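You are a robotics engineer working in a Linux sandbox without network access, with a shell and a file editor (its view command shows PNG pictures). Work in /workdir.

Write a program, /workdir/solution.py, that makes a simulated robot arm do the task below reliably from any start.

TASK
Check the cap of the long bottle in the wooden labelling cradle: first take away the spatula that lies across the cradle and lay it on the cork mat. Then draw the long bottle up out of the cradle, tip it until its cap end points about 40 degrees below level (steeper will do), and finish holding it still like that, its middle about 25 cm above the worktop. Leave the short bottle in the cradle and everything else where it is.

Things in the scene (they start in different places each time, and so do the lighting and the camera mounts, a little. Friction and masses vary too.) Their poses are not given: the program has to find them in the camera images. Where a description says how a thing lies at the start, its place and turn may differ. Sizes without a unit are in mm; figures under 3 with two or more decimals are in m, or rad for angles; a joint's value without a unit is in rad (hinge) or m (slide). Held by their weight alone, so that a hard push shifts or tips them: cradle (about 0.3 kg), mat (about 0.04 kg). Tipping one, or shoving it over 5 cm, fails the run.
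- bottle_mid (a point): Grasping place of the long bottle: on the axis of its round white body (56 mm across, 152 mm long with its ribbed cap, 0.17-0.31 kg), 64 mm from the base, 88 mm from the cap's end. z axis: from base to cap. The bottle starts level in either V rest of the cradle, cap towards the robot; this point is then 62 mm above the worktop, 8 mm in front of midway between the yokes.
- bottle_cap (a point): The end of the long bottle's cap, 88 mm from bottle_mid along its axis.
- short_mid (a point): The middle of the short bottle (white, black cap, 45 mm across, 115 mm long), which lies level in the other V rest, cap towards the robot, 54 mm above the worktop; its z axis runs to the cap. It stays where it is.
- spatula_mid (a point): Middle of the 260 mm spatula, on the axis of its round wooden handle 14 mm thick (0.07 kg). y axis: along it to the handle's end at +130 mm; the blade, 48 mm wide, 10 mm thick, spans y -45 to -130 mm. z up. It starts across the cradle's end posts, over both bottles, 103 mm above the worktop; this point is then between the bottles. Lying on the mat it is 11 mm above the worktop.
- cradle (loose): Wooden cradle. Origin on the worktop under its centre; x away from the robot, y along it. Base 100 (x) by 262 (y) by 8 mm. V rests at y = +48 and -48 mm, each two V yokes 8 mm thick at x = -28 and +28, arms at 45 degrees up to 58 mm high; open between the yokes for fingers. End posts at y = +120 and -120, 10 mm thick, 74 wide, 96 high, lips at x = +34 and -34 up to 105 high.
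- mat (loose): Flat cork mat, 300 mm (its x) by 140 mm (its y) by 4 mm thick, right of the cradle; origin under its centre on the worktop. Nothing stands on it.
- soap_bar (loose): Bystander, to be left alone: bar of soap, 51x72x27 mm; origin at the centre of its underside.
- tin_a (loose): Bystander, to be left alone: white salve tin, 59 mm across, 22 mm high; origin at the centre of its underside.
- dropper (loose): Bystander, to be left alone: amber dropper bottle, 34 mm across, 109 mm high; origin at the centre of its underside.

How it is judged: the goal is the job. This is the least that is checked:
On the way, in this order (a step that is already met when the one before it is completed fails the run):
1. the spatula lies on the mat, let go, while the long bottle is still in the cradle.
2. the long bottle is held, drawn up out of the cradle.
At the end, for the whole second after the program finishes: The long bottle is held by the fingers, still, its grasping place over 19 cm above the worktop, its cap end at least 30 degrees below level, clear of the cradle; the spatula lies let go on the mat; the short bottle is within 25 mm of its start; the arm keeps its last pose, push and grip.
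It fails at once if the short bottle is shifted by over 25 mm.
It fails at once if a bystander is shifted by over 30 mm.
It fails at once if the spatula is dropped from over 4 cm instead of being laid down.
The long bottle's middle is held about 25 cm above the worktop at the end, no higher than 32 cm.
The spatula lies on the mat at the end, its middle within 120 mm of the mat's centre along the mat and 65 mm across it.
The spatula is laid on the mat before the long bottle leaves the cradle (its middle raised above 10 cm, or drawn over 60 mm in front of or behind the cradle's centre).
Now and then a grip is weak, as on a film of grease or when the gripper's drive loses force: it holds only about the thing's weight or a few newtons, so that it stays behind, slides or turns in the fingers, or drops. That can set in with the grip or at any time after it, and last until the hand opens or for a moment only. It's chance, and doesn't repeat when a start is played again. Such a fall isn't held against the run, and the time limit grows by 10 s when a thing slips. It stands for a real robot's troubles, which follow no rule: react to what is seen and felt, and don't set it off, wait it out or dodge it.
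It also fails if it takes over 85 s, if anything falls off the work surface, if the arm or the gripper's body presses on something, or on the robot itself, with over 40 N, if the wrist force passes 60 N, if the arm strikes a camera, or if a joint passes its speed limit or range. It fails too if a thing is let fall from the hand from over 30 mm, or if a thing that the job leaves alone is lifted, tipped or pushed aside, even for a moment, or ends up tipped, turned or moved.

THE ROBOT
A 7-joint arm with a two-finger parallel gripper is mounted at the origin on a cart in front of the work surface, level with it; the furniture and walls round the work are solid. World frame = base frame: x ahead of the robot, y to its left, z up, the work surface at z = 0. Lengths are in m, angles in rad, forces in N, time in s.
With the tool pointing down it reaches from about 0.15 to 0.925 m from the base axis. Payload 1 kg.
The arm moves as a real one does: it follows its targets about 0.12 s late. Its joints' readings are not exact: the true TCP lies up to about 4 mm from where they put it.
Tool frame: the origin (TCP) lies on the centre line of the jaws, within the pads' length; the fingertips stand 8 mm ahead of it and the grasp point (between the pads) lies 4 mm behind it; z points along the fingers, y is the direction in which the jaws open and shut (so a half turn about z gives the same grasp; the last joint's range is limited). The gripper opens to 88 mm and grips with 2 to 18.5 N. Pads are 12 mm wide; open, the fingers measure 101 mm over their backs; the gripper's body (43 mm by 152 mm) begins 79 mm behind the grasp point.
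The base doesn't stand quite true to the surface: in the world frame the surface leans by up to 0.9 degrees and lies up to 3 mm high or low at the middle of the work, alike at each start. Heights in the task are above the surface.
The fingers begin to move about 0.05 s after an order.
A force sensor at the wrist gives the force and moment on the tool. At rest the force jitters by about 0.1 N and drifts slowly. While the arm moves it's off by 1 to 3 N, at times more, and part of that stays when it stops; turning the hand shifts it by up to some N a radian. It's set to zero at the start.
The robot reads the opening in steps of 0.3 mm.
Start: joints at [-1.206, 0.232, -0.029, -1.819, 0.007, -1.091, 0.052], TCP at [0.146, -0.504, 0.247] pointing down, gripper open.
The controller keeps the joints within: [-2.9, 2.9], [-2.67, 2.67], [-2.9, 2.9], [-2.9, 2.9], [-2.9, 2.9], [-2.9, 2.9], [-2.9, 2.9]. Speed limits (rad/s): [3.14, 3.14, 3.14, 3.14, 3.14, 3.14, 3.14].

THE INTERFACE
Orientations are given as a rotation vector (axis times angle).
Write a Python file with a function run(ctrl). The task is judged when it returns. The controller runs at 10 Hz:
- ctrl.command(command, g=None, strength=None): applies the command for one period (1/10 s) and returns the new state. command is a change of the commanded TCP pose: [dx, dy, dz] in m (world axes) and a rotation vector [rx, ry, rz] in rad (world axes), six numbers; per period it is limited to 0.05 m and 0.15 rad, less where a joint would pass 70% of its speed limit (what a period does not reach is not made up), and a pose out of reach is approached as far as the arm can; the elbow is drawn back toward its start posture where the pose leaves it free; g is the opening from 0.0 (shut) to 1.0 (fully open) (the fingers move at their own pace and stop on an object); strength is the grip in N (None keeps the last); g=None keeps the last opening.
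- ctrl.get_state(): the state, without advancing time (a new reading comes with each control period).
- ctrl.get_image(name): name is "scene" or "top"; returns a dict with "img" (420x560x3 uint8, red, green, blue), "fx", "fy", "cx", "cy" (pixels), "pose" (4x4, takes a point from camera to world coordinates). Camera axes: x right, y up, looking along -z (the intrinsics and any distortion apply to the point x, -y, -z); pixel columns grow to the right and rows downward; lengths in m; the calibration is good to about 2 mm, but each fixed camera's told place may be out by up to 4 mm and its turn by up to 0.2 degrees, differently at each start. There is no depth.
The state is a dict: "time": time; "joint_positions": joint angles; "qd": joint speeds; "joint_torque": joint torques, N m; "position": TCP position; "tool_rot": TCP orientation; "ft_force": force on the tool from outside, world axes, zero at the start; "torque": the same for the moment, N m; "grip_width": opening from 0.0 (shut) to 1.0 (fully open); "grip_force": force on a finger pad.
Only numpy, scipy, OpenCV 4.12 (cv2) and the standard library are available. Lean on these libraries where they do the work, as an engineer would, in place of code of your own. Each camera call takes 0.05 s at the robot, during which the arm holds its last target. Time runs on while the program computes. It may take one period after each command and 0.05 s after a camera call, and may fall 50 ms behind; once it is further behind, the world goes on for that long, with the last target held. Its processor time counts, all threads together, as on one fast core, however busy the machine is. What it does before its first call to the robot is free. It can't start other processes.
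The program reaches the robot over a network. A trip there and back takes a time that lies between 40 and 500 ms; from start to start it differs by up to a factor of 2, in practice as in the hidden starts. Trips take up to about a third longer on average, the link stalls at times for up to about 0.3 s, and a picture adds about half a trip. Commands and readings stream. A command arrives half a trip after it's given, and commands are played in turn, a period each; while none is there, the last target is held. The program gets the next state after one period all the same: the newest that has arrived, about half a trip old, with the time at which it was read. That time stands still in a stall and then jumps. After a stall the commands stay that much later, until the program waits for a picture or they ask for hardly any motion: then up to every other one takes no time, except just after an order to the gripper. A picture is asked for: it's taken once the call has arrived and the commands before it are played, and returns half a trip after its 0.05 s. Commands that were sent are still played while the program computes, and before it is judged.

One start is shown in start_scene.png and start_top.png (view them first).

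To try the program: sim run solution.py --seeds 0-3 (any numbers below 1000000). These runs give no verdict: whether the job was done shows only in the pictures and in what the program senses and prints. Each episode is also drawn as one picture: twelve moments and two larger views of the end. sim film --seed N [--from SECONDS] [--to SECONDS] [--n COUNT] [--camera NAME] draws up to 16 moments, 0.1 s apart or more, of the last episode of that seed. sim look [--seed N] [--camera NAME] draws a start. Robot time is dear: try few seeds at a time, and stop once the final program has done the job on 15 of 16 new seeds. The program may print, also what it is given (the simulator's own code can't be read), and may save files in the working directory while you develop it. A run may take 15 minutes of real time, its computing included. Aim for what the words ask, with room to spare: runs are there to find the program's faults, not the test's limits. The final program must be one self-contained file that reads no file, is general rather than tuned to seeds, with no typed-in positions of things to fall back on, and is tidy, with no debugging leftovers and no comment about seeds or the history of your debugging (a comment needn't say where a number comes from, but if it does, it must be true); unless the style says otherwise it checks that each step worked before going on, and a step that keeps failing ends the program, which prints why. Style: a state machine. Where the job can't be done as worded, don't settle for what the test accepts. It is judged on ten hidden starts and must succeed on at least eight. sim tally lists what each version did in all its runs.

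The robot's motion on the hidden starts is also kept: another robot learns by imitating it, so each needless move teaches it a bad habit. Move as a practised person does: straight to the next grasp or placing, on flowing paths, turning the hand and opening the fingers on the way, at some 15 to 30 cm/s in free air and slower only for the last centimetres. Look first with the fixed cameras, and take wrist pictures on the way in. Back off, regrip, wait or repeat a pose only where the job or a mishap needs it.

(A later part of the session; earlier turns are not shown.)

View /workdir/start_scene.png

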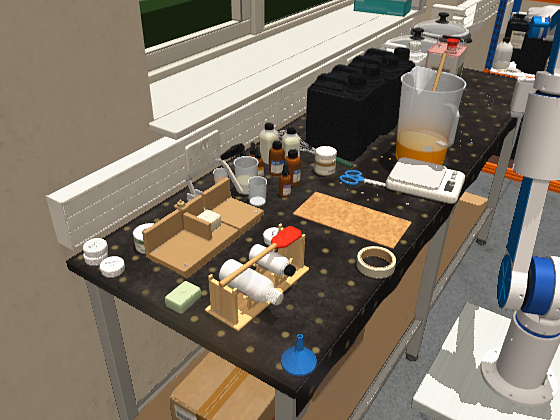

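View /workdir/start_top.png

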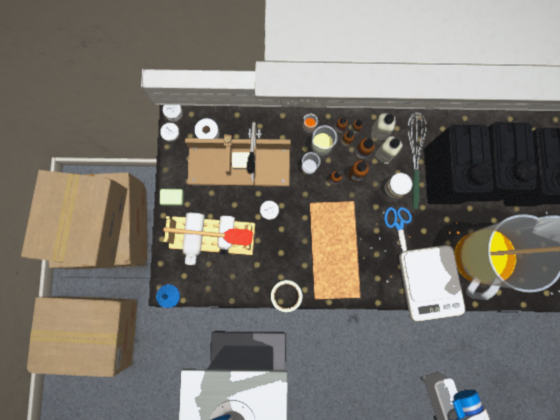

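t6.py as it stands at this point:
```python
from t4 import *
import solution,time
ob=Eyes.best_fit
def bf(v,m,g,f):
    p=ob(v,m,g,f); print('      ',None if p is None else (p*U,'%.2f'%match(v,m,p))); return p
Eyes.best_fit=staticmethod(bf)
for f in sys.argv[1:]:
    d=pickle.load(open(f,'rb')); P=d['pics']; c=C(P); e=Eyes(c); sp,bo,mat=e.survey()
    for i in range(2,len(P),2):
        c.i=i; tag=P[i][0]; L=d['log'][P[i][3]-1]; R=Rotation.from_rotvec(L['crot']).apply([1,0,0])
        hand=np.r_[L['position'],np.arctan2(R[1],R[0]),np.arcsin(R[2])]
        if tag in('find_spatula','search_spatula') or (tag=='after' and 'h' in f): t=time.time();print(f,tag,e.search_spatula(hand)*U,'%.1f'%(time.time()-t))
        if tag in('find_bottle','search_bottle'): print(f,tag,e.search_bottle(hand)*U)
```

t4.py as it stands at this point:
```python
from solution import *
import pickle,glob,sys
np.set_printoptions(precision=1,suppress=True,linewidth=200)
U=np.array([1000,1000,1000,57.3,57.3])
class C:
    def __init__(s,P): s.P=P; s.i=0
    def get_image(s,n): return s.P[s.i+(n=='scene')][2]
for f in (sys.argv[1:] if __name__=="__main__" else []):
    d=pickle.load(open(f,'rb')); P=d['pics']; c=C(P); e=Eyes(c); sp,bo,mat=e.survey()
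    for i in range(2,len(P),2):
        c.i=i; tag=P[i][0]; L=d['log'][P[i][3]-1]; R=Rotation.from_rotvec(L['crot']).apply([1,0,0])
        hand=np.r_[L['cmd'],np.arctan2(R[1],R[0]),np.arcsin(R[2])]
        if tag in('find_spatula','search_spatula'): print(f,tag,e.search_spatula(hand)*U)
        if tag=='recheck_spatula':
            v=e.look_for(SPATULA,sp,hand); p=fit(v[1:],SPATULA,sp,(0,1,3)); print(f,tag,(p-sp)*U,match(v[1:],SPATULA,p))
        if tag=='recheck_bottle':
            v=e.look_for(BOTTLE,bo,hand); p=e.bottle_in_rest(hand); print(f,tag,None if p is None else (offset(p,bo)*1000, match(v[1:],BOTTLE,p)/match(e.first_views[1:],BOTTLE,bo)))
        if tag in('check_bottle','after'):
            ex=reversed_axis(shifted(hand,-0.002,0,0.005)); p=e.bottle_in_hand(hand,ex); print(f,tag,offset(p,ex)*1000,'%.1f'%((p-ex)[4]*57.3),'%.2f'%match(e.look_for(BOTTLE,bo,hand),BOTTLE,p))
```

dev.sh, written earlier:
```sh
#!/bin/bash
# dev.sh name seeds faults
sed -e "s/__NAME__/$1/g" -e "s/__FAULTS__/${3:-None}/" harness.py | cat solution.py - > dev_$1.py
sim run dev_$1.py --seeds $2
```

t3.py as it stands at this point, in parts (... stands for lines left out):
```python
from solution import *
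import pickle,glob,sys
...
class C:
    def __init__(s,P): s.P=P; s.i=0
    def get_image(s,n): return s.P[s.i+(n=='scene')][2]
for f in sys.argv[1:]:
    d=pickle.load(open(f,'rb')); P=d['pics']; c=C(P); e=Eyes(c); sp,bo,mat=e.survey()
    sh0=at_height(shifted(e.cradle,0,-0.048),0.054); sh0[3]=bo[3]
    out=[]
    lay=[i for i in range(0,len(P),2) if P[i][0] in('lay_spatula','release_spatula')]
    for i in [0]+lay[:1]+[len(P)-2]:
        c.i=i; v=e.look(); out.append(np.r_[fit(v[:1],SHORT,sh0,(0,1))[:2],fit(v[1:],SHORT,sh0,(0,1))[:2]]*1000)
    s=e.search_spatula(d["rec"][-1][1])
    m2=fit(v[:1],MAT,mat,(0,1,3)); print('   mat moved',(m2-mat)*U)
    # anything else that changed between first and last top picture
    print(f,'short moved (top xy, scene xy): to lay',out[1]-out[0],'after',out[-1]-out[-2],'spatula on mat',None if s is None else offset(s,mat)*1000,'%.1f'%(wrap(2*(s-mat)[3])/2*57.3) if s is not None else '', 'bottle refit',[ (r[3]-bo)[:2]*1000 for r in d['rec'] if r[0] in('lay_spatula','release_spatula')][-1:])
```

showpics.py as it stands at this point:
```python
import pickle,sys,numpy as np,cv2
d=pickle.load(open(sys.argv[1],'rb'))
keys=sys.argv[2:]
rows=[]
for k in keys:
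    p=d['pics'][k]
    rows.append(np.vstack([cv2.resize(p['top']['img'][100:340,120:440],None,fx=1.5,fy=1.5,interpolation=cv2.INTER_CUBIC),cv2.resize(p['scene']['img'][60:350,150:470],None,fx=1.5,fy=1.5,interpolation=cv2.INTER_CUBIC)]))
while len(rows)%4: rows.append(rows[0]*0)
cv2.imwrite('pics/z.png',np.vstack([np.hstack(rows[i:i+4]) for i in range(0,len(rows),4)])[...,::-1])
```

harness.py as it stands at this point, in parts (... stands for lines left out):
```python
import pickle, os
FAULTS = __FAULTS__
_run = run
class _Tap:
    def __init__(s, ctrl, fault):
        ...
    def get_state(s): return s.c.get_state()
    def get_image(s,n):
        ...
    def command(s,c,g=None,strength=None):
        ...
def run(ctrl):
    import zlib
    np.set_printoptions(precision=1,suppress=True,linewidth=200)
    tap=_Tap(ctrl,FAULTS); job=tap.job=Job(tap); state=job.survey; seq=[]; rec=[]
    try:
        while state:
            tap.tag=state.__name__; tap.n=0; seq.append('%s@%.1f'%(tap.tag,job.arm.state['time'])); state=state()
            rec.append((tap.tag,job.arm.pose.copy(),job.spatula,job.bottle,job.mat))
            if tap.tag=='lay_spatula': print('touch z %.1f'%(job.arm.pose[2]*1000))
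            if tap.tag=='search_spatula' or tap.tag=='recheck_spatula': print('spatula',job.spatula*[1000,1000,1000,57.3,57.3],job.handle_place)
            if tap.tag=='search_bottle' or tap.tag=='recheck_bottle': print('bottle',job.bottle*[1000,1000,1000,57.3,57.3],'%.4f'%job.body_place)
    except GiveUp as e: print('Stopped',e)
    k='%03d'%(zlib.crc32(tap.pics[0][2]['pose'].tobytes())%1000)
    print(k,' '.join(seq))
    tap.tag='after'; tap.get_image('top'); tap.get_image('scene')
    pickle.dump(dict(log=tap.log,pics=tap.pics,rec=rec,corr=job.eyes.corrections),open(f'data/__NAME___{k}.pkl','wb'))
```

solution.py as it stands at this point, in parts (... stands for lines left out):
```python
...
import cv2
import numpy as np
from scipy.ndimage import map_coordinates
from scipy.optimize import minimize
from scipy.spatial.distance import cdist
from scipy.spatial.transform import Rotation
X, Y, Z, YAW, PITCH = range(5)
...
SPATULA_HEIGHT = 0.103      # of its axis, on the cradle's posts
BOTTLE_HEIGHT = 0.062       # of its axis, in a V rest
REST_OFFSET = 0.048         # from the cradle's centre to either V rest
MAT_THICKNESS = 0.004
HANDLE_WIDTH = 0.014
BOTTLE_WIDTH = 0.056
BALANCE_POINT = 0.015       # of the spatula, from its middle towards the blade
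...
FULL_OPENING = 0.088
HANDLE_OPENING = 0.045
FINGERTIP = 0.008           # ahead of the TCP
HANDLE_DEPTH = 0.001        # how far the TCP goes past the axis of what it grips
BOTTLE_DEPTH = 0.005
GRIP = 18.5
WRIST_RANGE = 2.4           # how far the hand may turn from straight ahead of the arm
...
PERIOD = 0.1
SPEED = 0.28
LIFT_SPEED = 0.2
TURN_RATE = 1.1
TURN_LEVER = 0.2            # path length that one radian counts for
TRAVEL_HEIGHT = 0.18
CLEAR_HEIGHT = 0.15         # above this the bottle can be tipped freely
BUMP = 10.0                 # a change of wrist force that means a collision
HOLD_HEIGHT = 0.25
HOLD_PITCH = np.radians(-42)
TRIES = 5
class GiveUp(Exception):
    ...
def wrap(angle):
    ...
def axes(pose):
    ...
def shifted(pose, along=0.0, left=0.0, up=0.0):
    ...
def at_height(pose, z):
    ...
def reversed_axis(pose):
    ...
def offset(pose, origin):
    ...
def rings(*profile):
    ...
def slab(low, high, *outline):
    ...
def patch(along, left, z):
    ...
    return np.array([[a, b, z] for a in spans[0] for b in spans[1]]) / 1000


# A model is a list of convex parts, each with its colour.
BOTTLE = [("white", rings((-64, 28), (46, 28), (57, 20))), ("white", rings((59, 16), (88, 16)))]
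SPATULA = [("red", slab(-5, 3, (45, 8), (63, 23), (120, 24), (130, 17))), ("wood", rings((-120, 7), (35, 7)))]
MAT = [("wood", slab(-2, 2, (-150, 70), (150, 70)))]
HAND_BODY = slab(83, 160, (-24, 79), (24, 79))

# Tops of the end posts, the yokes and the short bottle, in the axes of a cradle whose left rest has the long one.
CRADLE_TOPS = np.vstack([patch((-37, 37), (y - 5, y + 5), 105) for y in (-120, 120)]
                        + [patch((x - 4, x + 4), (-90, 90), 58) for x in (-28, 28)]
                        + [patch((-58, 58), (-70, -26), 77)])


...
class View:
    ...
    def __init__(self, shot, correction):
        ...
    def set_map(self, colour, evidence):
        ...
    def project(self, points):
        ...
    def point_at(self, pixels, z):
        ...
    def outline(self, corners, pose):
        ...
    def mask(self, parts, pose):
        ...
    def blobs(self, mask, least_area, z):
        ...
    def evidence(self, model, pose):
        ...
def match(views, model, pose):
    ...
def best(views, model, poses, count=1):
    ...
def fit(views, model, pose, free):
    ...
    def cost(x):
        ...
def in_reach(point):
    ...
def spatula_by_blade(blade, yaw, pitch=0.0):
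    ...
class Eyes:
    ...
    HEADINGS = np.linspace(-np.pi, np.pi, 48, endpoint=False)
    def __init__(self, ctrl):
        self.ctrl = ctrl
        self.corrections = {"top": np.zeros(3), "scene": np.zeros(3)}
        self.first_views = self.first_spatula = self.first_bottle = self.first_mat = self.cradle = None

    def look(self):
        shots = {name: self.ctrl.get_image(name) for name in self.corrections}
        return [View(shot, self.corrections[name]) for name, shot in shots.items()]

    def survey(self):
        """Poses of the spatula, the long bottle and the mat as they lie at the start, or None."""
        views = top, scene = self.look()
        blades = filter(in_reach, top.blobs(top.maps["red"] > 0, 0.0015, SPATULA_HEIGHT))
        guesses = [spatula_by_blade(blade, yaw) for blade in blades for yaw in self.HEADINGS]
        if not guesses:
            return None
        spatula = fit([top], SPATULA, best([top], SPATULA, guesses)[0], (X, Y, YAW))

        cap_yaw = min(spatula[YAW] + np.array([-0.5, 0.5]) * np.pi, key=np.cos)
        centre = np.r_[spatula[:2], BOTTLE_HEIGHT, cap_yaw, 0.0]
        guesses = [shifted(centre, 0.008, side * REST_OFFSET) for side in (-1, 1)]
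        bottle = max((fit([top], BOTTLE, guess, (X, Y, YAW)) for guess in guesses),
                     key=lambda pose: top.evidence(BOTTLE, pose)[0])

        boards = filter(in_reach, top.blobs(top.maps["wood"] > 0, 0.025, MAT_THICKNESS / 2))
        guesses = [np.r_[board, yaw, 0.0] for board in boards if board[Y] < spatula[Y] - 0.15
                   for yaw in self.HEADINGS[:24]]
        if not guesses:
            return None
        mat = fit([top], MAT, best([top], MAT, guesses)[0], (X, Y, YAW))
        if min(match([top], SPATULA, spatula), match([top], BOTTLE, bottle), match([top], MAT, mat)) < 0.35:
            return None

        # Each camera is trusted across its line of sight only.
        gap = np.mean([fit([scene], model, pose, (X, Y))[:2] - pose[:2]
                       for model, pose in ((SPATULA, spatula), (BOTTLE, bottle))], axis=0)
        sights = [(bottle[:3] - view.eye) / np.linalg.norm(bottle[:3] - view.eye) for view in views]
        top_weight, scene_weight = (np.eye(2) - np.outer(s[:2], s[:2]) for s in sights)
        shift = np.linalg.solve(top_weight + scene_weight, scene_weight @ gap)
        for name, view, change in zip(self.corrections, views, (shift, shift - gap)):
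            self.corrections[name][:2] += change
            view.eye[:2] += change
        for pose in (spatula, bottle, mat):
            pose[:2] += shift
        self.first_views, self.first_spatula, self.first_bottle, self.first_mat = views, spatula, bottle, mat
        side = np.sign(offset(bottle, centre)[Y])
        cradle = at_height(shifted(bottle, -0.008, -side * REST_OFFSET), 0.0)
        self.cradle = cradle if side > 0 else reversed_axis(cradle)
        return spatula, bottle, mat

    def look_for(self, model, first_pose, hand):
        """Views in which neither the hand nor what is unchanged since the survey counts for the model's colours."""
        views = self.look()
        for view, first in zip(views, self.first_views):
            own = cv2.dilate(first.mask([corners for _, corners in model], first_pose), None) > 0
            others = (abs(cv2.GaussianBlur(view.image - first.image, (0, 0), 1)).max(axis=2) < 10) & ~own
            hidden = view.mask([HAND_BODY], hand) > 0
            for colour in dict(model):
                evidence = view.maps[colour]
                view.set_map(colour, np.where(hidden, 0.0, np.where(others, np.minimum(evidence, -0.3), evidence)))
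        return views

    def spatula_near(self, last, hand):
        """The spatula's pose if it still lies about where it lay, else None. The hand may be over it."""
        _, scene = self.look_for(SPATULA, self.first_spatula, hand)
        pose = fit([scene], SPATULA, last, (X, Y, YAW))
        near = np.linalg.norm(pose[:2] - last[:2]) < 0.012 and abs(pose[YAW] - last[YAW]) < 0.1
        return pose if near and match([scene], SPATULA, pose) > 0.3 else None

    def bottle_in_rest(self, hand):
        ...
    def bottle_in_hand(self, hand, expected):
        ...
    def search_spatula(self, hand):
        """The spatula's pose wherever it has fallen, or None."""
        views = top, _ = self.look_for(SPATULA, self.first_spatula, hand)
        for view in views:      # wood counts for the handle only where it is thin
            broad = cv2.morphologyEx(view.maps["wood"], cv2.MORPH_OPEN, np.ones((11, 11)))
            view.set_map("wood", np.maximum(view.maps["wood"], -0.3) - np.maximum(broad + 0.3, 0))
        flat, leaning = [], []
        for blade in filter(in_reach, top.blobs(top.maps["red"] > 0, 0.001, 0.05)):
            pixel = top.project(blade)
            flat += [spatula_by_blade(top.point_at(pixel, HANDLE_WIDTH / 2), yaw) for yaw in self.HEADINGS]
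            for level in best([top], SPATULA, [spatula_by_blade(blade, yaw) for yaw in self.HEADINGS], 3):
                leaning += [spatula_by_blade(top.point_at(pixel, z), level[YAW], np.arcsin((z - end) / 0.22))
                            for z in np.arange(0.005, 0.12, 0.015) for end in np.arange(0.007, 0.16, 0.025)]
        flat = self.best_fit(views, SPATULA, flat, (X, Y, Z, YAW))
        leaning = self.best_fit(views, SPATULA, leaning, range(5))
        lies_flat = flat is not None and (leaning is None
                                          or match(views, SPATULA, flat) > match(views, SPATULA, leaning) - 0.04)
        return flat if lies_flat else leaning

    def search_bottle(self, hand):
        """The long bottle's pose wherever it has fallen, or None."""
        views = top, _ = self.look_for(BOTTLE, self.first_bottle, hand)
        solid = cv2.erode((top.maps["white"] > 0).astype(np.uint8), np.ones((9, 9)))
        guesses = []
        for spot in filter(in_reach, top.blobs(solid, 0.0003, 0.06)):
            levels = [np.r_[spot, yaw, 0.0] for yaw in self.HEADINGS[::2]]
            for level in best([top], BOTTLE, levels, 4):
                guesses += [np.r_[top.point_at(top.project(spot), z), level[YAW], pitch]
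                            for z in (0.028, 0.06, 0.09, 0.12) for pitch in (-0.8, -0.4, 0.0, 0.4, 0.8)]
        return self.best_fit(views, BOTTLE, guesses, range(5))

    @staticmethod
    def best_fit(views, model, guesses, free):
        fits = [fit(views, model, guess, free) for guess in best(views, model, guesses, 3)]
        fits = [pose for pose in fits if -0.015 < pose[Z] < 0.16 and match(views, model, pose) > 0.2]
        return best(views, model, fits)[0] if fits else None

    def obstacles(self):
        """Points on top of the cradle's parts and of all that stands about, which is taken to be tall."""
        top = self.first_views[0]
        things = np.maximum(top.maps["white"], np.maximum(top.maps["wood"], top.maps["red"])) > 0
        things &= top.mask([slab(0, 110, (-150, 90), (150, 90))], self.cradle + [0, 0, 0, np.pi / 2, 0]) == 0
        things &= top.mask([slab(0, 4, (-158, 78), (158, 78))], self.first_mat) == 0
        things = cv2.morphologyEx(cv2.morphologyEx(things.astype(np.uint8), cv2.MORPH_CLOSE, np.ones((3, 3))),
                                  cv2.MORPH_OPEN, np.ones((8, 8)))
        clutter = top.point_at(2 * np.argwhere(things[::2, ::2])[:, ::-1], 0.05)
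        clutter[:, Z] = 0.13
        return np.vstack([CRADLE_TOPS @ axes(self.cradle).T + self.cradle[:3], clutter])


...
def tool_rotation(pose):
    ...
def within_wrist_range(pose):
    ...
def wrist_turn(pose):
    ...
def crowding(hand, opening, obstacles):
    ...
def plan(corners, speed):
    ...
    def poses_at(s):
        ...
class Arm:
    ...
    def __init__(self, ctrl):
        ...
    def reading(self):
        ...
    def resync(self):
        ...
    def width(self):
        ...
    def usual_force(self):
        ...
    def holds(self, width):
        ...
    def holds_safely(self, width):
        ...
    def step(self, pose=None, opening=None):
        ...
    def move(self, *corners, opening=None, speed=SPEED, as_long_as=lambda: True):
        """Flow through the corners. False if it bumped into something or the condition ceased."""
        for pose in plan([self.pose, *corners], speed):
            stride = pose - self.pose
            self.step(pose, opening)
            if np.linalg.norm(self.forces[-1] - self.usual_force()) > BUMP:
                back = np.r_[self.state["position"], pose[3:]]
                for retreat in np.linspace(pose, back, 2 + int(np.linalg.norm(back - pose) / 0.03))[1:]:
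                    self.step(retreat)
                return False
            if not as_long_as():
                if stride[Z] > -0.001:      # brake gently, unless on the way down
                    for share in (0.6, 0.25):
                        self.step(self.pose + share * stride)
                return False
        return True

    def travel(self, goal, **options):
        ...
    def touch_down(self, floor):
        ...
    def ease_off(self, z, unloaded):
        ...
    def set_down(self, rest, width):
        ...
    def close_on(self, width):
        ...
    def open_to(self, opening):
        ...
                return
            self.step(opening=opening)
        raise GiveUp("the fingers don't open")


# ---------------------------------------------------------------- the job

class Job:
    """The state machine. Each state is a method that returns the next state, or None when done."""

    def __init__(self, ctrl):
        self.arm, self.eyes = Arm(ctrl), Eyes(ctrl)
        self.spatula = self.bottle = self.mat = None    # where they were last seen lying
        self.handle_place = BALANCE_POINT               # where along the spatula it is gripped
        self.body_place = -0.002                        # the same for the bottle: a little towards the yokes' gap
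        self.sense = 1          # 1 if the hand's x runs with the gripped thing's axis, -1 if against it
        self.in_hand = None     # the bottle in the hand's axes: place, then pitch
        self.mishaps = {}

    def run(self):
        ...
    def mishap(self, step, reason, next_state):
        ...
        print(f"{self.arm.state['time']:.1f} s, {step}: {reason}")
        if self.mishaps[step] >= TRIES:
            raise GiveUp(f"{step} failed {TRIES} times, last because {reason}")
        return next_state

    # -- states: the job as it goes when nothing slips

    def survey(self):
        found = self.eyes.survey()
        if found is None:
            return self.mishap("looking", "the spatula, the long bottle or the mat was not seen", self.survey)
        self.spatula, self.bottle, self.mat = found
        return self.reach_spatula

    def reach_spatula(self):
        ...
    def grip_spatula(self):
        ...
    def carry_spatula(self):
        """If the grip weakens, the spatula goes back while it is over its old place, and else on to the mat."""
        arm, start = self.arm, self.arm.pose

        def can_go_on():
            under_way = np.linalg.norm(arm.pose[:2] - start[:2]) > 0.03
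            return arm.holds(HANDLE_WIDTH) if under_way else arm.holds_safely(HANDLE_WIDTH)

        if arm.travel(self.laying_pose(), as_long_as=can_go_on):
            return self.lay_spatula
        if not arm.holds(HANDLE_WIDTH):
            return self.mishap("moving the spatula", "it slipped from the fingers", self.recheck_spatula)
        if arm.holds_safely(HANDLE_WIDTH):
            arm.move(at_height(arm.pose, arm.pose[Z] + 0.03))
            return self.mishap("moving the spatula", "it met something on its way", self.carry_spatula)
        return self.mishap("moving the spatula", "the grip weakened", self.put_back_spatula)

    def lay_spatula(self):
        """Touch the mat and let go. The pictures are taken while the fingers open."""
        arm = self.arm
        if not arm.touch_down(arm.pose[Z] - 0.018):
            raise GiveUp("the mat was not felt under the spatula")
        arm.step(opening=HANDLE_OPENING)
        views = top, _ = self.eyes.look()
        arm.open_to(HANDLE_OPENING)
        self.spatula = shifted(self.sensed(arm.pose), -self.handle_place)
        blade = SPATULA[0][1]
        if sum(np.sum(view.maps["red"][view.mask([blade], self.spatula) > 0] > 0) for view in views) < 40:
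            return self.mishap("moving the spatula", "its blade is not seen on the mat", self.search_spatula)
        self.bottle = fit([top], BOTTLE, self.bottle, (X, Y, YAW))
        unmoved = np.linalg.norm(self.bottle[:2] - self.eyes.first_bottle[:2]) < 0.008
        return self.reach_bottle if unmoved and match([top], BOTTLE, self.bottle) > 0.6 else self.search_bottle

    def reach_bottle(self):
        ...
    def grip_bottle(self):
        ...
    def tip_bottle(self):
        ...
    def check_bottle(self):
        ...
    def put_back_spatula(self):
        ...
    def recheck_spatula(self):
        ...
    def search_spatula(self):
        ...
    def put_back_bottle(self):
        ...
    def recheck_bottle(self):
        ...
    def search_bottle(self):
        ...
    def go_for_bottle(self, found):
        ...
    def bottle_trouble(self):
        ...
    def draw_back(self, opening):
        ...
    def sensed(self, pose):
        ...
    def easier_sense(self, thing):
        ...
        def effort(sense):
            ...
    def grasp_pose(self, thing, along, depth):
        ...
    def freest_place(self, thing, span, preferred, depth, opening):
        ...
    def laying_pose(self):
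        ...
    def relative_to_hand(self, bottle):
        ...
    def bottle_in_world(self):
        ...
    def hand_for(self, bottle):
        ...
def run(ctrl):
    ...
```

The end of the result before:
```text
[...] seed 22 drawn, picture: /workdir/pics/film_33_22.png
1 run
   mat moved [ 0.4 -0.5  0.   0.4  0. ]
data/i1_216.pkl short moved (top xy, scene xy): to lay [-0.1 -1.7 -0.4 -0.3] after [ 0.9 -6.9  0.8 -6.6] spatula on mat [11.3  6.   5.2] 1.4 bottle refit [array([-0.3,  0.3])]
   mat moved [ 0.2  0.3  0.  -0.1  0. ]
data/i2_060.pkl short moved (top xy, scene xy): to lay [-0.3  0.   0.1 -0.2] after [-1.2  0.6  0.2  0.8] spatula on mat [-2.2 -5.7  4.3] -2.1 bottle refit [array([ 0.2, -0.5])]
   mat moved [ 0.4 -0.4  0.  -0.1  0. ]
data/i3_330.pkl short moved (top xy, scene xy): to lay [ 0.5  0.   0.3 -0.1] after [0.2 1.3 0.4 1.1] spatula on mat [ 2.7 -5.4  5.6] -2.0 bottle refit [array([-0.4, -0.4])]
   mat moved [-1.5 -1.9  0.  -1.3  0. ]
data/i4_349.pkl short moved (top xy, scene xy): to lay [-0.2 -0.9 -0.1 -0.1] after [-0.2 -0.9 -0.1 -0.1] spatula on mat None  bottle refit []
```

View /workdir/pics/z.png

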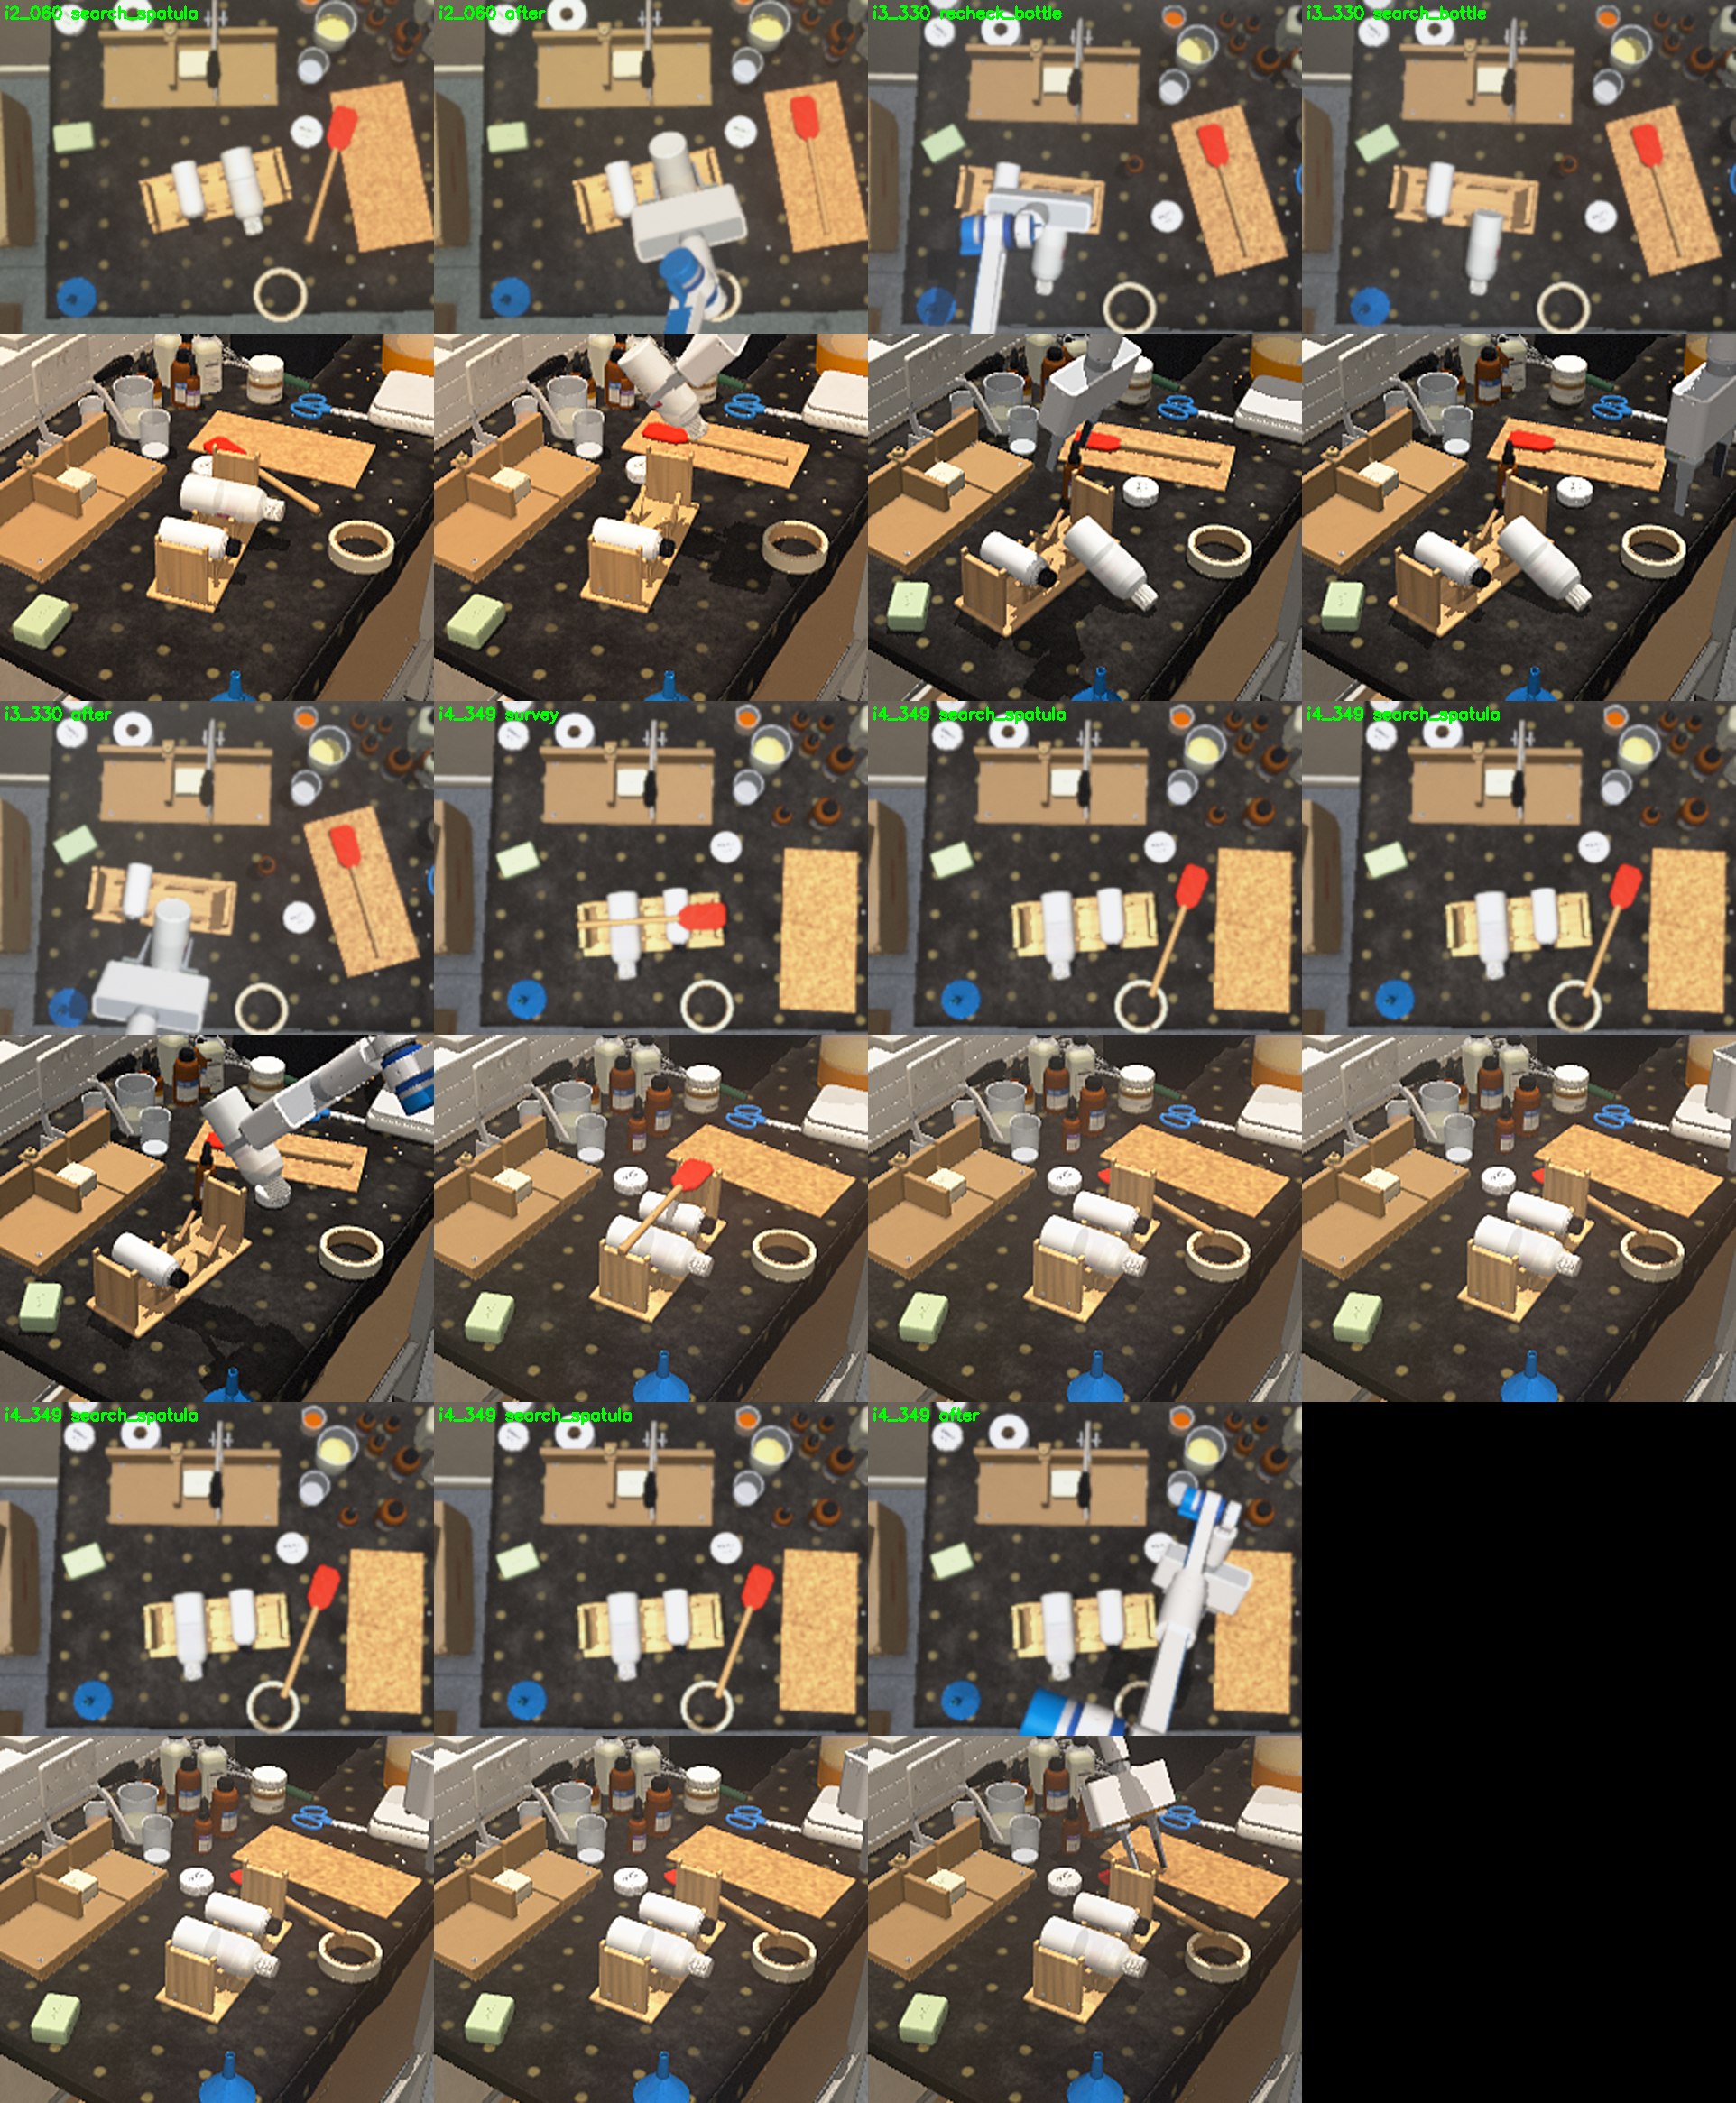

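```bash
cd /workdir; python3 - <<'E'
s=open('solution.py').read()
def rep(a,b):
    global s
    assert s.count(a)==1,(s.count(a),a)
    s=s.replace(a,b)
rep('''        for view in views:      # wood counts for the handle only where it is thin
            broad = cv2.morphologyEx(view.maps["wood"], cv2.MORPH_OPEN, np.ones((11, 11)))
            view.set_map("wood", np.maximum(view.maps["wood"], -0.3) - np.maximum(broad + 0.3, 0))
''','''        for view in views:      # wood counts for the handle only where it is thin, and little on the cork
            wood = np.maximum(view.maps["wood"] + 0.3, 0)
            thin = cv2.morphologyEx(wood, cv2.MORPH_TOPHAT, np.ones((11, 11)))
            view.set_map("wood", thin * np.where(view.mask([MAT_AND_MARGIN], self.first_mat), 0.25, 1) - 0.3)
''')
rep('''        leaning = self.best_fit(views, SPATULA, leaning, range(5))
''','''        leaning = self.best_fit(views, SPATULA, list(filter(self.supported, leaning)), range(5))
''')
rep('''    def search_bottle(self, hand)''','''    def supported(self, spatula):
        """Whether it could lie like this: all of it low, or else some of it on the cradle."""
        points = np.array([shifted(spatula, along)[:3] for along in np.linspace(-0.13, 0.13, 20)])
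        return points[:, Z].max() < 0.06 or cdist(points, self.cradle_tops()).min() < 0.025

    def search_bottle(self, hand)''')
rep('''    def obstacles(self):''','''    def cradle_tops(self):
        return CRADLE_TOPS @ axes(self.cradle).T + self.cradle[:3]

    def obstacles(self):''')
rep("np.vstack([CRADLE_TOPS @ axes(self.cradle).T + self.cradle[:3], clutter])","np.vstack([self.cradle_tops(), clutter])")
rep("top.mask([slab(0, 4, (-158, 78), (158, 78))], self.first_mat)","top.mask([MAT_AND_MARGIN], self.first_mat)")
rep("HAND_BODY =","MAT_AND_MARGIN = slab(-8, 4, (-160, 80), (160, 80))\nHAND_BODY =")
rep("np.arange(0.007, 0.16, 0.025)","np.arange(0.007, 0.16, 0.018)")
open('solution.py','w').write(s)
E
python3 t6.py data/f[124]*.pkl data/g1*.pkl data/h[134]*.pkl data/i[24]*.pkl | grep -v bottle; python3 t6.py data/h2*.pkl 2>&1 | head -3
cat > t7.py <<'E'
from t4 import *
SHORT=[("white", rings((-57, 22.5), (28, 22.5), (39, 15)))]
ims=[]
for f in sys.argv[1:]:
    d=pickle.load(open(f,'rb')); P=d['pics']; c=C(P); e=Eyes(c); sp,bo,mat=e.survey()
    lay=[i for i in range(0,len(P),2) if P[i][0] in('lay_spatula','release_spatula')]
    if not lay: continue
    sh0=at_height(shifted(e.cradle,0,-0.048),0.054); sh0[3]=bo[3]; o=[]
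    for i in (lay[0],len(P)-2):
        c.i=i; v=e.look(); o.append(fit(v[1:],SHORT,sh0,(0,1)))
    i=c.i=lay[0]; L=d['log'][P[i][3]]; R=Rotation.from_rotvec(L['crot']).apply([1,0,0]); hand=np.r_[L['cmd'],np.arctan2(R[1],R[0]),0]
    v=e.look(); top=v[0]; first=e.first_views[0]
    top.set_map('white',np.where(abs(top.image-first.image).max(2)<12,-1,top.maps['white']))
    r=[]
    for H in (130,150):
        M=[('white',slab(83,H,(-21.5,76),(21.5,76)))]; p=fit([top],M,hand,(0,1)); r.append((p-hand)[:2]*1000)
    print(f,'shift',(o[1]-o[0])[:2]*1000,'hand seen',*r,'%.2f'%match([top],M,p))
    uv=top.project(hand[:3]+[0,0,0.12]).astype(int); x0,y0=uv-45
    im=cv2.resize(P[i][2]['img'][y0:y0+90,x0:x0+90],None,fx=4,fy=4,interpolation=cv2.INTER_CUBIC)
    cv2.polylines(im,[((top.outline(M[0][1],p)-[x0,y0]+.5)*4-.5).round().astype(np.int32)],True,(255,0,255),1); ims.append(im)
while len(ims)%5: ims.append(ims[0]*0)
cv2.imwrite('pics/z.png',np.vstack([np.hstack(ims[i:i+5]) for i in range(0,len(ims),5)])[...,::-1])
E
python3 t7.py data/[afghi]*_*.pkl
```

View /workdir/pics/z.png

```text
       (array([524.4,  21. , 101.5, -84.2,   0. ]), '0.75')
       (array([523.9,  22.4, 102.6, -83.9,  -0.6]), '0.75')
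data/f1_612.pkl find_spatula [524.4  21.  101.5 -84.2   0. ] 1.1
       None
       (array([ 517.5, -142.6,   63.3, -104.1,  -29.9]), '0.45')
data/f2_402.pkl find_spatula [ 517.5 -142.6   63.3 -104.1  -29.9] 0.9
       (array([587.6,  76. , 103.9, -87.1,   0. ]), '0.74')
       (array([588.3,  76.3, 103.6, -86.6,  -0.8]), '0.75')
data/f4_076.pkl find_spatula [587.6  76.  103.9 -87.1   0. ] 0.9
       (array([ 532. , -308. ,    7.6,   -5. ,    0. ]), '0.33')
       (array([ 532. , -309. ,    6.4,   -4.3,    1.1]), '0.33')
data/f4_076.pkl find_spatula [ 532.  -308.     7.6   -5.     0. ] 0.7
       (array([ 587.7,   31.9,   62.7, -177.5,    1.1]), '0.87')
       (array([ 588.7,   29.6,   62.8, -177.4,    1.1]), '0.86')
       None
       (array([551.8,  43.6, 102.9, -96.6,  -0.5]), '0.72')
data/g1_193.pkl search_spatula [551.8  43.6 102.9 -96.6  -0.5] 1.0
       (array([ 596.2, -343.6,    6.9,   10.7,    0. ]), '0.22')
       (array([ 596.4, -342.8,    9.2,    9.9,   -2. ]), '0.23')
data/h1_054.pkl after [ 596.2 -343.6    6.9   10.7    0. ] 0.8
       (array([ 676.1,   66.6,   58.9, -182.5,   -6.3]), '0.83')
       (array([ 525.8, -322.2,    6.2,    0.5,    0. ]), '0.36')
       (array([ 525.6, -322.7,    4.2,    0.9,    1.5]), '0.36')
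data/h3_272.pkl after [ 525.8 -322.2    6.2    0.5    0. ] 0.8
       None
       None
       (array([ 588. , -247.3,    9.1,  -18.4,    0. ]), '0.49')
       (array([ 587. , -247.2,    8.9,  -18. ,    1.2]), '0.49')
data/h2_060.pkl search_spatula [ 588.  -247.3    9.1  -18.4    0. ] 0.7
data/a_0.pkl shift [ 0.3 -2.4] hand seen [  4.  -11.2] [ 2.5 -7.8] 0.73
data/f1_612.pkl shift [ 0.2 -1.1] hand seen [ 2.8 -7.7] [ 1.1 -4.4] 0.73
data/f2_402.pkl shift [ 0.8 -1.7] hand seen [ 4.5 -8. ] [ 2.5 -4.6] 0.86
data/f3_496.pkl shift [-0.3 -0.2] hand seen [ 0.9 -7.4] [-0.5 -4.2] 0.71
data/f4_076.pkl shift [ 0.6 -5. ] hand seen [  2.1 -10.6] [ 1.6 -6.5] 0.72
data/g1_193.pkl shift [-0.1 -0.6] hand seen [-0.2 -6.5] [-1.2 -4. ] 0.75
data/g2_522.pkl shift [ 2.7 -4.3] hand seen [-0.4 -8.4] [-1.5 -5.8] 0.74
data/g3_798.pkl shift [-3.8  3.5] hand seen [ 1.9 -2. ] [0. 0.] 0.83
data/g4_069.pkl shift [ 0.5 -0.2] hand seen [-1.8 -6.3] [-2.7 -3.2] 0.78
data/h1_054.pkl shift [-0.1 -0.6] hand seen [ 1.2 -7.2] [-0.7 -3.9] 0.72
data/h3_272.pkl shift [-0.5 -0.3] hand seen [-1.1 -1.6] [-1.8  0.7] 0.77
data/h4_170.pkl shift [0.1 2.1] hand seen [ 0.9 -2.8] [-0.8  0.8] 0.75
data/i1_216.pkl shift [ 0.8 -6.6] hand seen [ -4.  -11.5] [-4.6 -8.6] 0.76
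data/i2_060.pkl shift [0.2 0.8] hand seen [ 0.  -4.6] [-1.4 -1.1] 0.76
data/i3_330.pkl shift [0.4 1.1] hand seen [ 4.  -6.2] [ 2.2 -3. ] 0.76
Traceback (most recent call last):
  File "/workdir/t6.py", line 12, in <module>
    if tag in('find_spatula','search_spatula') or (tag=='after' and 'h' in f): t=time.time();print(f,tag,e.search_spatula(hand)*U,'%.1f'%(time.time()-t))
                                                                                                         ~~~~~~~~~~~~~~~~~~~~~~^~
TypeError: unsupported operand type(s) for *: 'NoneType' and 'float'
```

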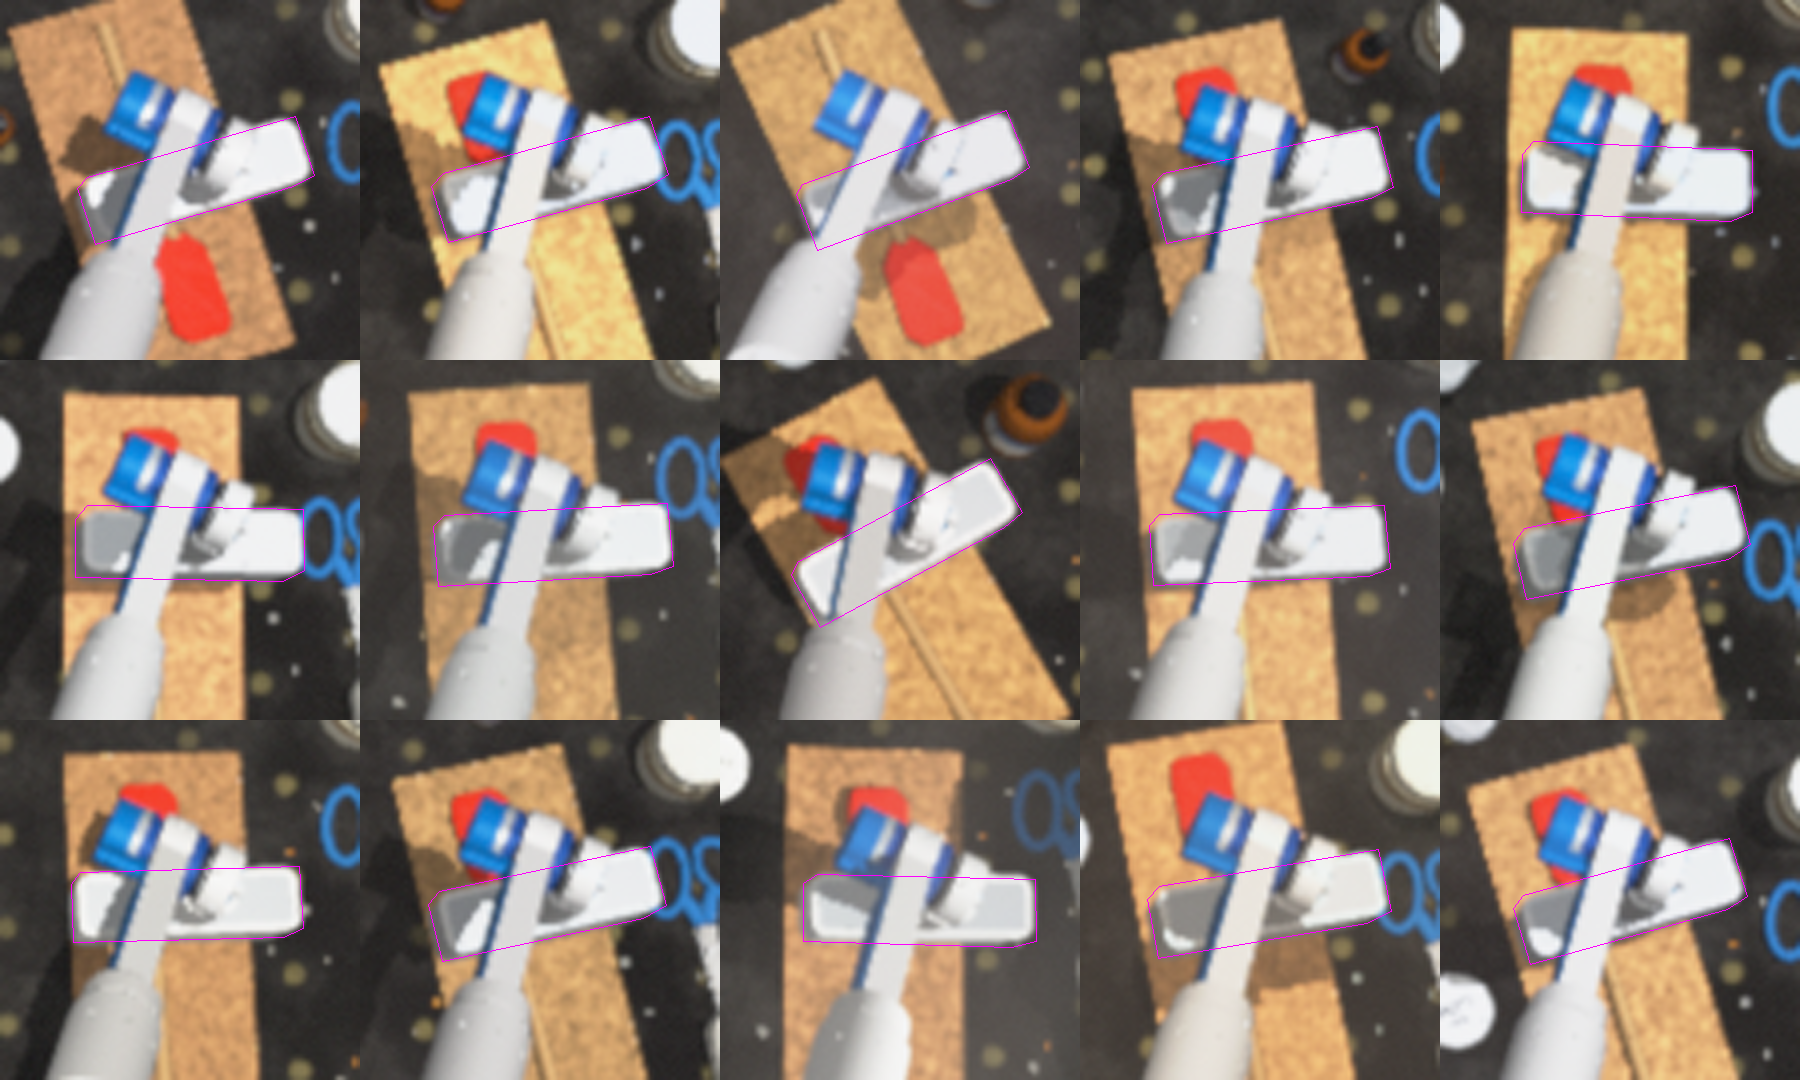

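```bash
cd /workdir; python3 - <<'E'
s=open('solution.py').read()
def rep(a,b):
    global s
    assert s.count(a)==1,(s.count(a),a)
    s=s.replace(a,b)
def between(a,b,new):
    global s
    i=s.index(a); j=s.index(b,i); s=s[:i]+new+s[j:]
rep("HAND_BODY = slab(83, 160, (-24, 79), (24, 79))\n",'''HAND_BODY = slab(83, 160, (-21.5, 76), (21.5, 76))
''')
rep("hidden = view.mask([HAND_BODY], hand) > 0","hidden = cv2.dilate(view.mask([HAND_BODY], hand), None) > 0")
rep("and match(views, model, pose) > 0.2]","and match(views[:1], model[:1], pose) > 0.45]")
rep('''        self.first_views = self.first_spatula = self.first_bottle = self.first_mat = self.cradle = None
''','''        self.first_views = None
        self.layout = np.zeros((4, 5))      # the poses at the start, a row each
        self.first_spatula, self.first_bottle, self.mat, self.cradle = self.layout
''')
s=s.replace("self.first_mat","self.mat")
between("        for name, view, change in zip(self.corrections","    def look_for(",'''        side = np.sign(offset(bottle, centre)[Y])
        cradle = at_height(shifted(bottle, -0.008, -side * REST_OFFSET), 0.0)
        self.layout[:] = spatula, bottle, mat, cradle if side > 0 else reversed_axis(cradle)
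        self.first_views = views
        self.correct(shift, shift - gap)
        return True

    def correct(self, top_shift, scene_shift):
        """Shift the cameras' told places, and the layout with the top camera, from which it was taken."""
        for correction, view, shift in zip(self.corrections.values(), self.first_views, (top_shift, scene_shift)):
            correction[:2] += shift
            view.eye[:2] += shift
        self.layout[:, :2] += top_shift

    def align_with_hand(self, views, hand):
        """Correct the cameras, and these views, so that the hand is seen where the arm puts it."""
        top, body = views[0], [("white", HAND_BODY)]
        seen = fit([top], body, hand, (X, Y))
        error = hand[:2] - seen[:2]
        if match([top], body, seen) > 0.55 and np.linalg.norm(error) < 0.012:
            self.correct(error, error)
            for view in views:
                view.eye[:2] += error

''')
a=s.index("    def survey(self):\n        \"\"\"Poses"); b=s.index("    def correct(")
s=s[:a]+s[a:b].replace("return None","return False").replace("Poses of the spatula, the long bottle and the mat as they lie at the start, or None.","Find the layout at the start. False if some of it can't be made out.")+s[b:]
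rep('''        found = self.eyes.survey()
        if found is None:
''','''        if not self.eyes.survey():
''')
rep("        self.spatula, self.bottle, self.mat = found\n","        self.spatula = self.eyes.first_spatula.copy()\n")
rep("        self.spatula = self.bottle = self.mat = None    # where","        self.spatula = self.bottle = None               # where")
a=s.index("class Job:"); s=s[:a]+s[a:].replace("self.mat","self.eyes.mat")
rep('''        self.spatula = shifted(self.sensed(arm.pose), -self.handle_place)
''','''        self.eyes.align_with_hand(views, arm.pose)
        self.spatula = shifted(self.sensed(arm.pose), -self.handle_place)
''')
rep("self.bottle = fit([top], BOTTLE, self.bottle, (X, Y, YAW))","self.bottle = fit([top], BOTTLE, self.eyes.first_bottle, (X, Y, YAW))")
open('solution.py','w').write(s)
import re
for f in ('t3.py','t4.py','t6.py','t7.py'):
    t=open(f).read().replace("sp,bo,mat=e.survey()","e.survey(); sp,bo,mat,_=e.layout.copy()"); open(f,'w').write(t)
h=open('harness.py').read().replace("job.mat))","job.eyes.mat.copy()))").replace("print('touch z %.1f'%(job.arm.pose[2]*1000))","print('touch z %.1f'%(job.arm.pose[2]*1000),'corr',job.eyes.corrections['top']*1000)")
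open('harness.py','w').write(h)
E
sed -i 's/e.search_spatula(hand)\*U/(lambda p: p if p is None else p*U)(e.search_spatula(hand))/' t6.py
python3 t6.py data/h[24]*.pkl data/i[24]*.pkl data/f[24]*.pkl | grep -v '^  '
(./dev.sh j1 20  > o1 & ./dev.sh j2 23 "('carry_spatula',7,'open',3)" > o2 & ./dev.sh j3 24 "('tip_bottle',11,'open',3)" > o3 & ./dev.sh j4 22 "('carry_spatula',11,'open',3)" > o4 & wait); cat o1 o2 o3 o4; python3 t3.py data/j*.pkl
```

```text
data/h2_060.pkl search_spatula [ 588.  -247.3    9.1  -18.4    0. ] 0.7
data/h2_060.pkl after None 0.1
data/h4_170.pkl after [ 565.6 -350.    15.6    8.8    0. ] 0.9
data/i2_060.pkl search_spatula [ 587.8 -247.3    9.   -18.3    0. ] 0.7
data/i4_349.pkl search_spatula [ 515.7 -214.7   18.2  -20.6   -6.8] 0.7
data/i4_349.pkl search_spatula [ 515.2 -214.6   18.1  -20.6   -6.6] 0.7
data/i4_349.pkl search_spatula [ 515.8 -214.8   17.9  -20.6   -6.8] 0.8
data/i4_349.pkl search_spatula [ 515.7 -214.8   17.9  -20.6   -6.7] 0.8
data/f2_402.pkl find_spatula [ 517.5 -142.6   63.3 -104.1  -29.9] 0.9
data/f4_076.pkl find_spatula [587.6  76.  103.9 -87.1   0. ] 1.0
data/f4_076.pkl find_spatula [ 532.  -308.     7.6   -5.     0. ] 0.7
data/f4_076.pkl find_bottle [ 587.7   31.9   62.7 -177.5    1.1]
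data/f4_076.pkl find_bottle [ 588.7   29.6   62.8 -177.4    1.1]
seed 20: ran (19.21 s, 0.12 s of it while the program computed)
  peaks (forces smoothed over 0.04 s; joint_speed as a share of its limit): {'wrist_N': 13.04, 'joint_speed': 0.45}
  printed:
    touch z 8.8 corr [4.9 8.3 0. ]
    Done: the long bottle is held 25 cm up, its cap 43 degrees below level.
    216 survey@0.0 reach_spatula@0.0 grip_spatula@3.8 carry_spatula@4.3 lay_spatula@7.2 reach_bottle@10.1 grip_bottle@13.1 tip_bottle@13.6 check_bottle@15.3
seed 20 drawn, picture: /workdir/pics/film_35_20.png
1 run
seed 23: ran (25.84 s, 0.55 s of it while the program computed)
  peaks (forces smoothed over 0.04 s; joint_speed as a share of its limit): {'wrist_N': 11.77, 'joint_speed': 0.48}
  printed:
    INJECT ('carry_spatula', 7, 'open', 3)
    6.0 s, moving the spatula: it slipped from the fingers
    spatula [526.4  73.2 103.  -95.5   0. ] 0.015
    spatula [518.2  42.4 101.7 -83.3   0. ] 0.015000000000000083
    touch z 18.0 corr [1.5 4.8 0. ]
    Done: the long bottle is held 25 cm up, its cap 43 degrees below level.
    247 survey@0.0 reach_spatula@0.0 grip_spatula@4.0 carry_spatula@4.5 recheck_spatula@6.0 search_spatula@6.8 reach_spatula@9.8 grip_spatula@11.8 carry_spatula@12.3 lay_spatula@15.3 reach_bottle@17.0 grip_bottle@19.7 tip_bottle@20.2 check_bottle@22.0
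seed 23 drawn, picture: /workdir/pics/film_36_23.png
1 run
seed 24: ran (22.36 s, 0.23 s of it while the program computed)
  peaks (forces smoothed over 0.04 s; joint_speed as a share of its limit): {'wrist_N': 7.88, 'joint_speed': 0.44}
  printed:
    touch z 9.5 corr [ 3.9 -1.8  0. ]
    INJECT ('tip_bottle', 11, 'open', 3)
    14.2 s, lifting the bottle: it slipped from the fingers
    bottle [ 619.6  -34.7   62.  -180.6    0. ] 0.0000
    Done: the long bottle is held 25 cm up, its cap 44 degrees below level.
    686 survey@0.0 reach_spatula@0.0 grip_spatula@4.0 carry_spatula@4.5 lay_spatula@7.4 reach_bottle@9.4 grip_bottle@12.1 tip_bottle@12.6 recheck_bottle@14.2 reach_bottle@14.8 grip_bottle@16.6 tip_bottle@17.1 check_bottle@18.9
seed 24 drawn, picture: /workdir/pics/film_37_24.png
1 run
seed 22: ran (37.23 s, 1.32 s of it while the program computed)
  peaks (forces smoothed over 0.04 s; joint_speed as a share of its limit): {'wrist_N': 1.34, 'joint_speed': 0.45}
  printed:
    INJECT ('carry_spatula', 11, 'open', 3)
    6.2 s, moving the spatula: it slipped from the fingers
    spatula [525.7 -52.3 103.  -85.4   0. ] 0.015
    spatula [ 522.  -213.6   80.6  -25.8  -35.1] 0.015000000000000083
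    14.3 s, moving the spatula: the fingers missed the handle
    spatula [ 521.8 -213.5   80.5  -25.8  -35.1] 0.015000000000000083
    21.2 s, moving the spatula: the fingers missed the handle
    spatula [ 521.9 -213.5   80.8  -25.8  -35.2] 0.015000000000000083
    28.1 s, moving the spatula: the fingers missed the handle
    spatula [ 521.8 -213.5   80.8  -25.7  -35.2] 0.015000000000000083
    35.0 s, moving the spatula: the fingers missed the handle
    Stopped moving the spatula failed 5 times, last because the fingers missed the handle
    349 survey@0.0 reach_spatula@0.0 grip_spatula@3.8 carry_spatula@4.3 recheck_spatula@6.2 search_spatula@7.3 reach_spatula@10.7 grip_spatula@13.0 search_spatula@14.3 reach_spatula@17.7 grip_spatula@20.0 search_spatula@21.2 reach_spatula@24.7 grip_spatula@27.0 search_spatula@28.1 reach_spatula@31.5 grip_spatula@33.8
seed 22 drawn, picture: /workdir/pics/film_34_22.png
1 run
   mat moved [ 0.5 -0.7  0.   0.3  0. ]
data/j1_216.pkl short moved (top xy, scene xy): to lay [ 0.4 -1.5  0.2 -0.4] after [0.  0.1 0.  0.3] spatula on mat [12.4  5.   6.1] 0.6 bottle refit [array([4.3, 7.8])]
   mat moved [-0.2 -0.2  0.   0.2  0. ]
data/j2_247.pkl short moved (top xy, scene xy): to lay [-0.2  0.2  0.2  0.3] after [-94.    3.4  -0.    1. ] spatula on mat [11.2  1.4  3.8] -0.2 bottle refit [array([3. , 2.9])]
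   mat moved [ 0.4 -0.4  0.  -0.   0. ]
data/j3_686.pkl short moved (top xy, scene xy): to lay [ 0.4 -0.1  0.3 -0.3] after [-64.6 -15.8  -0.5   2.2] spatula on mat [ 6.2 -8.2  6.8] -0.6 bottle refit [array([ 2.8, -2. ])]
   mat moved [-1.7 -2.3  0.  -1.3  0. ]
data/j4_349.pkl short moved (top xy, scene xy): to lay [-0.4 -0.9 -0.2 -0.1] after [-0.4 -0.9 -0.2 -0.1] spatula on mat None  bottle refit []
```

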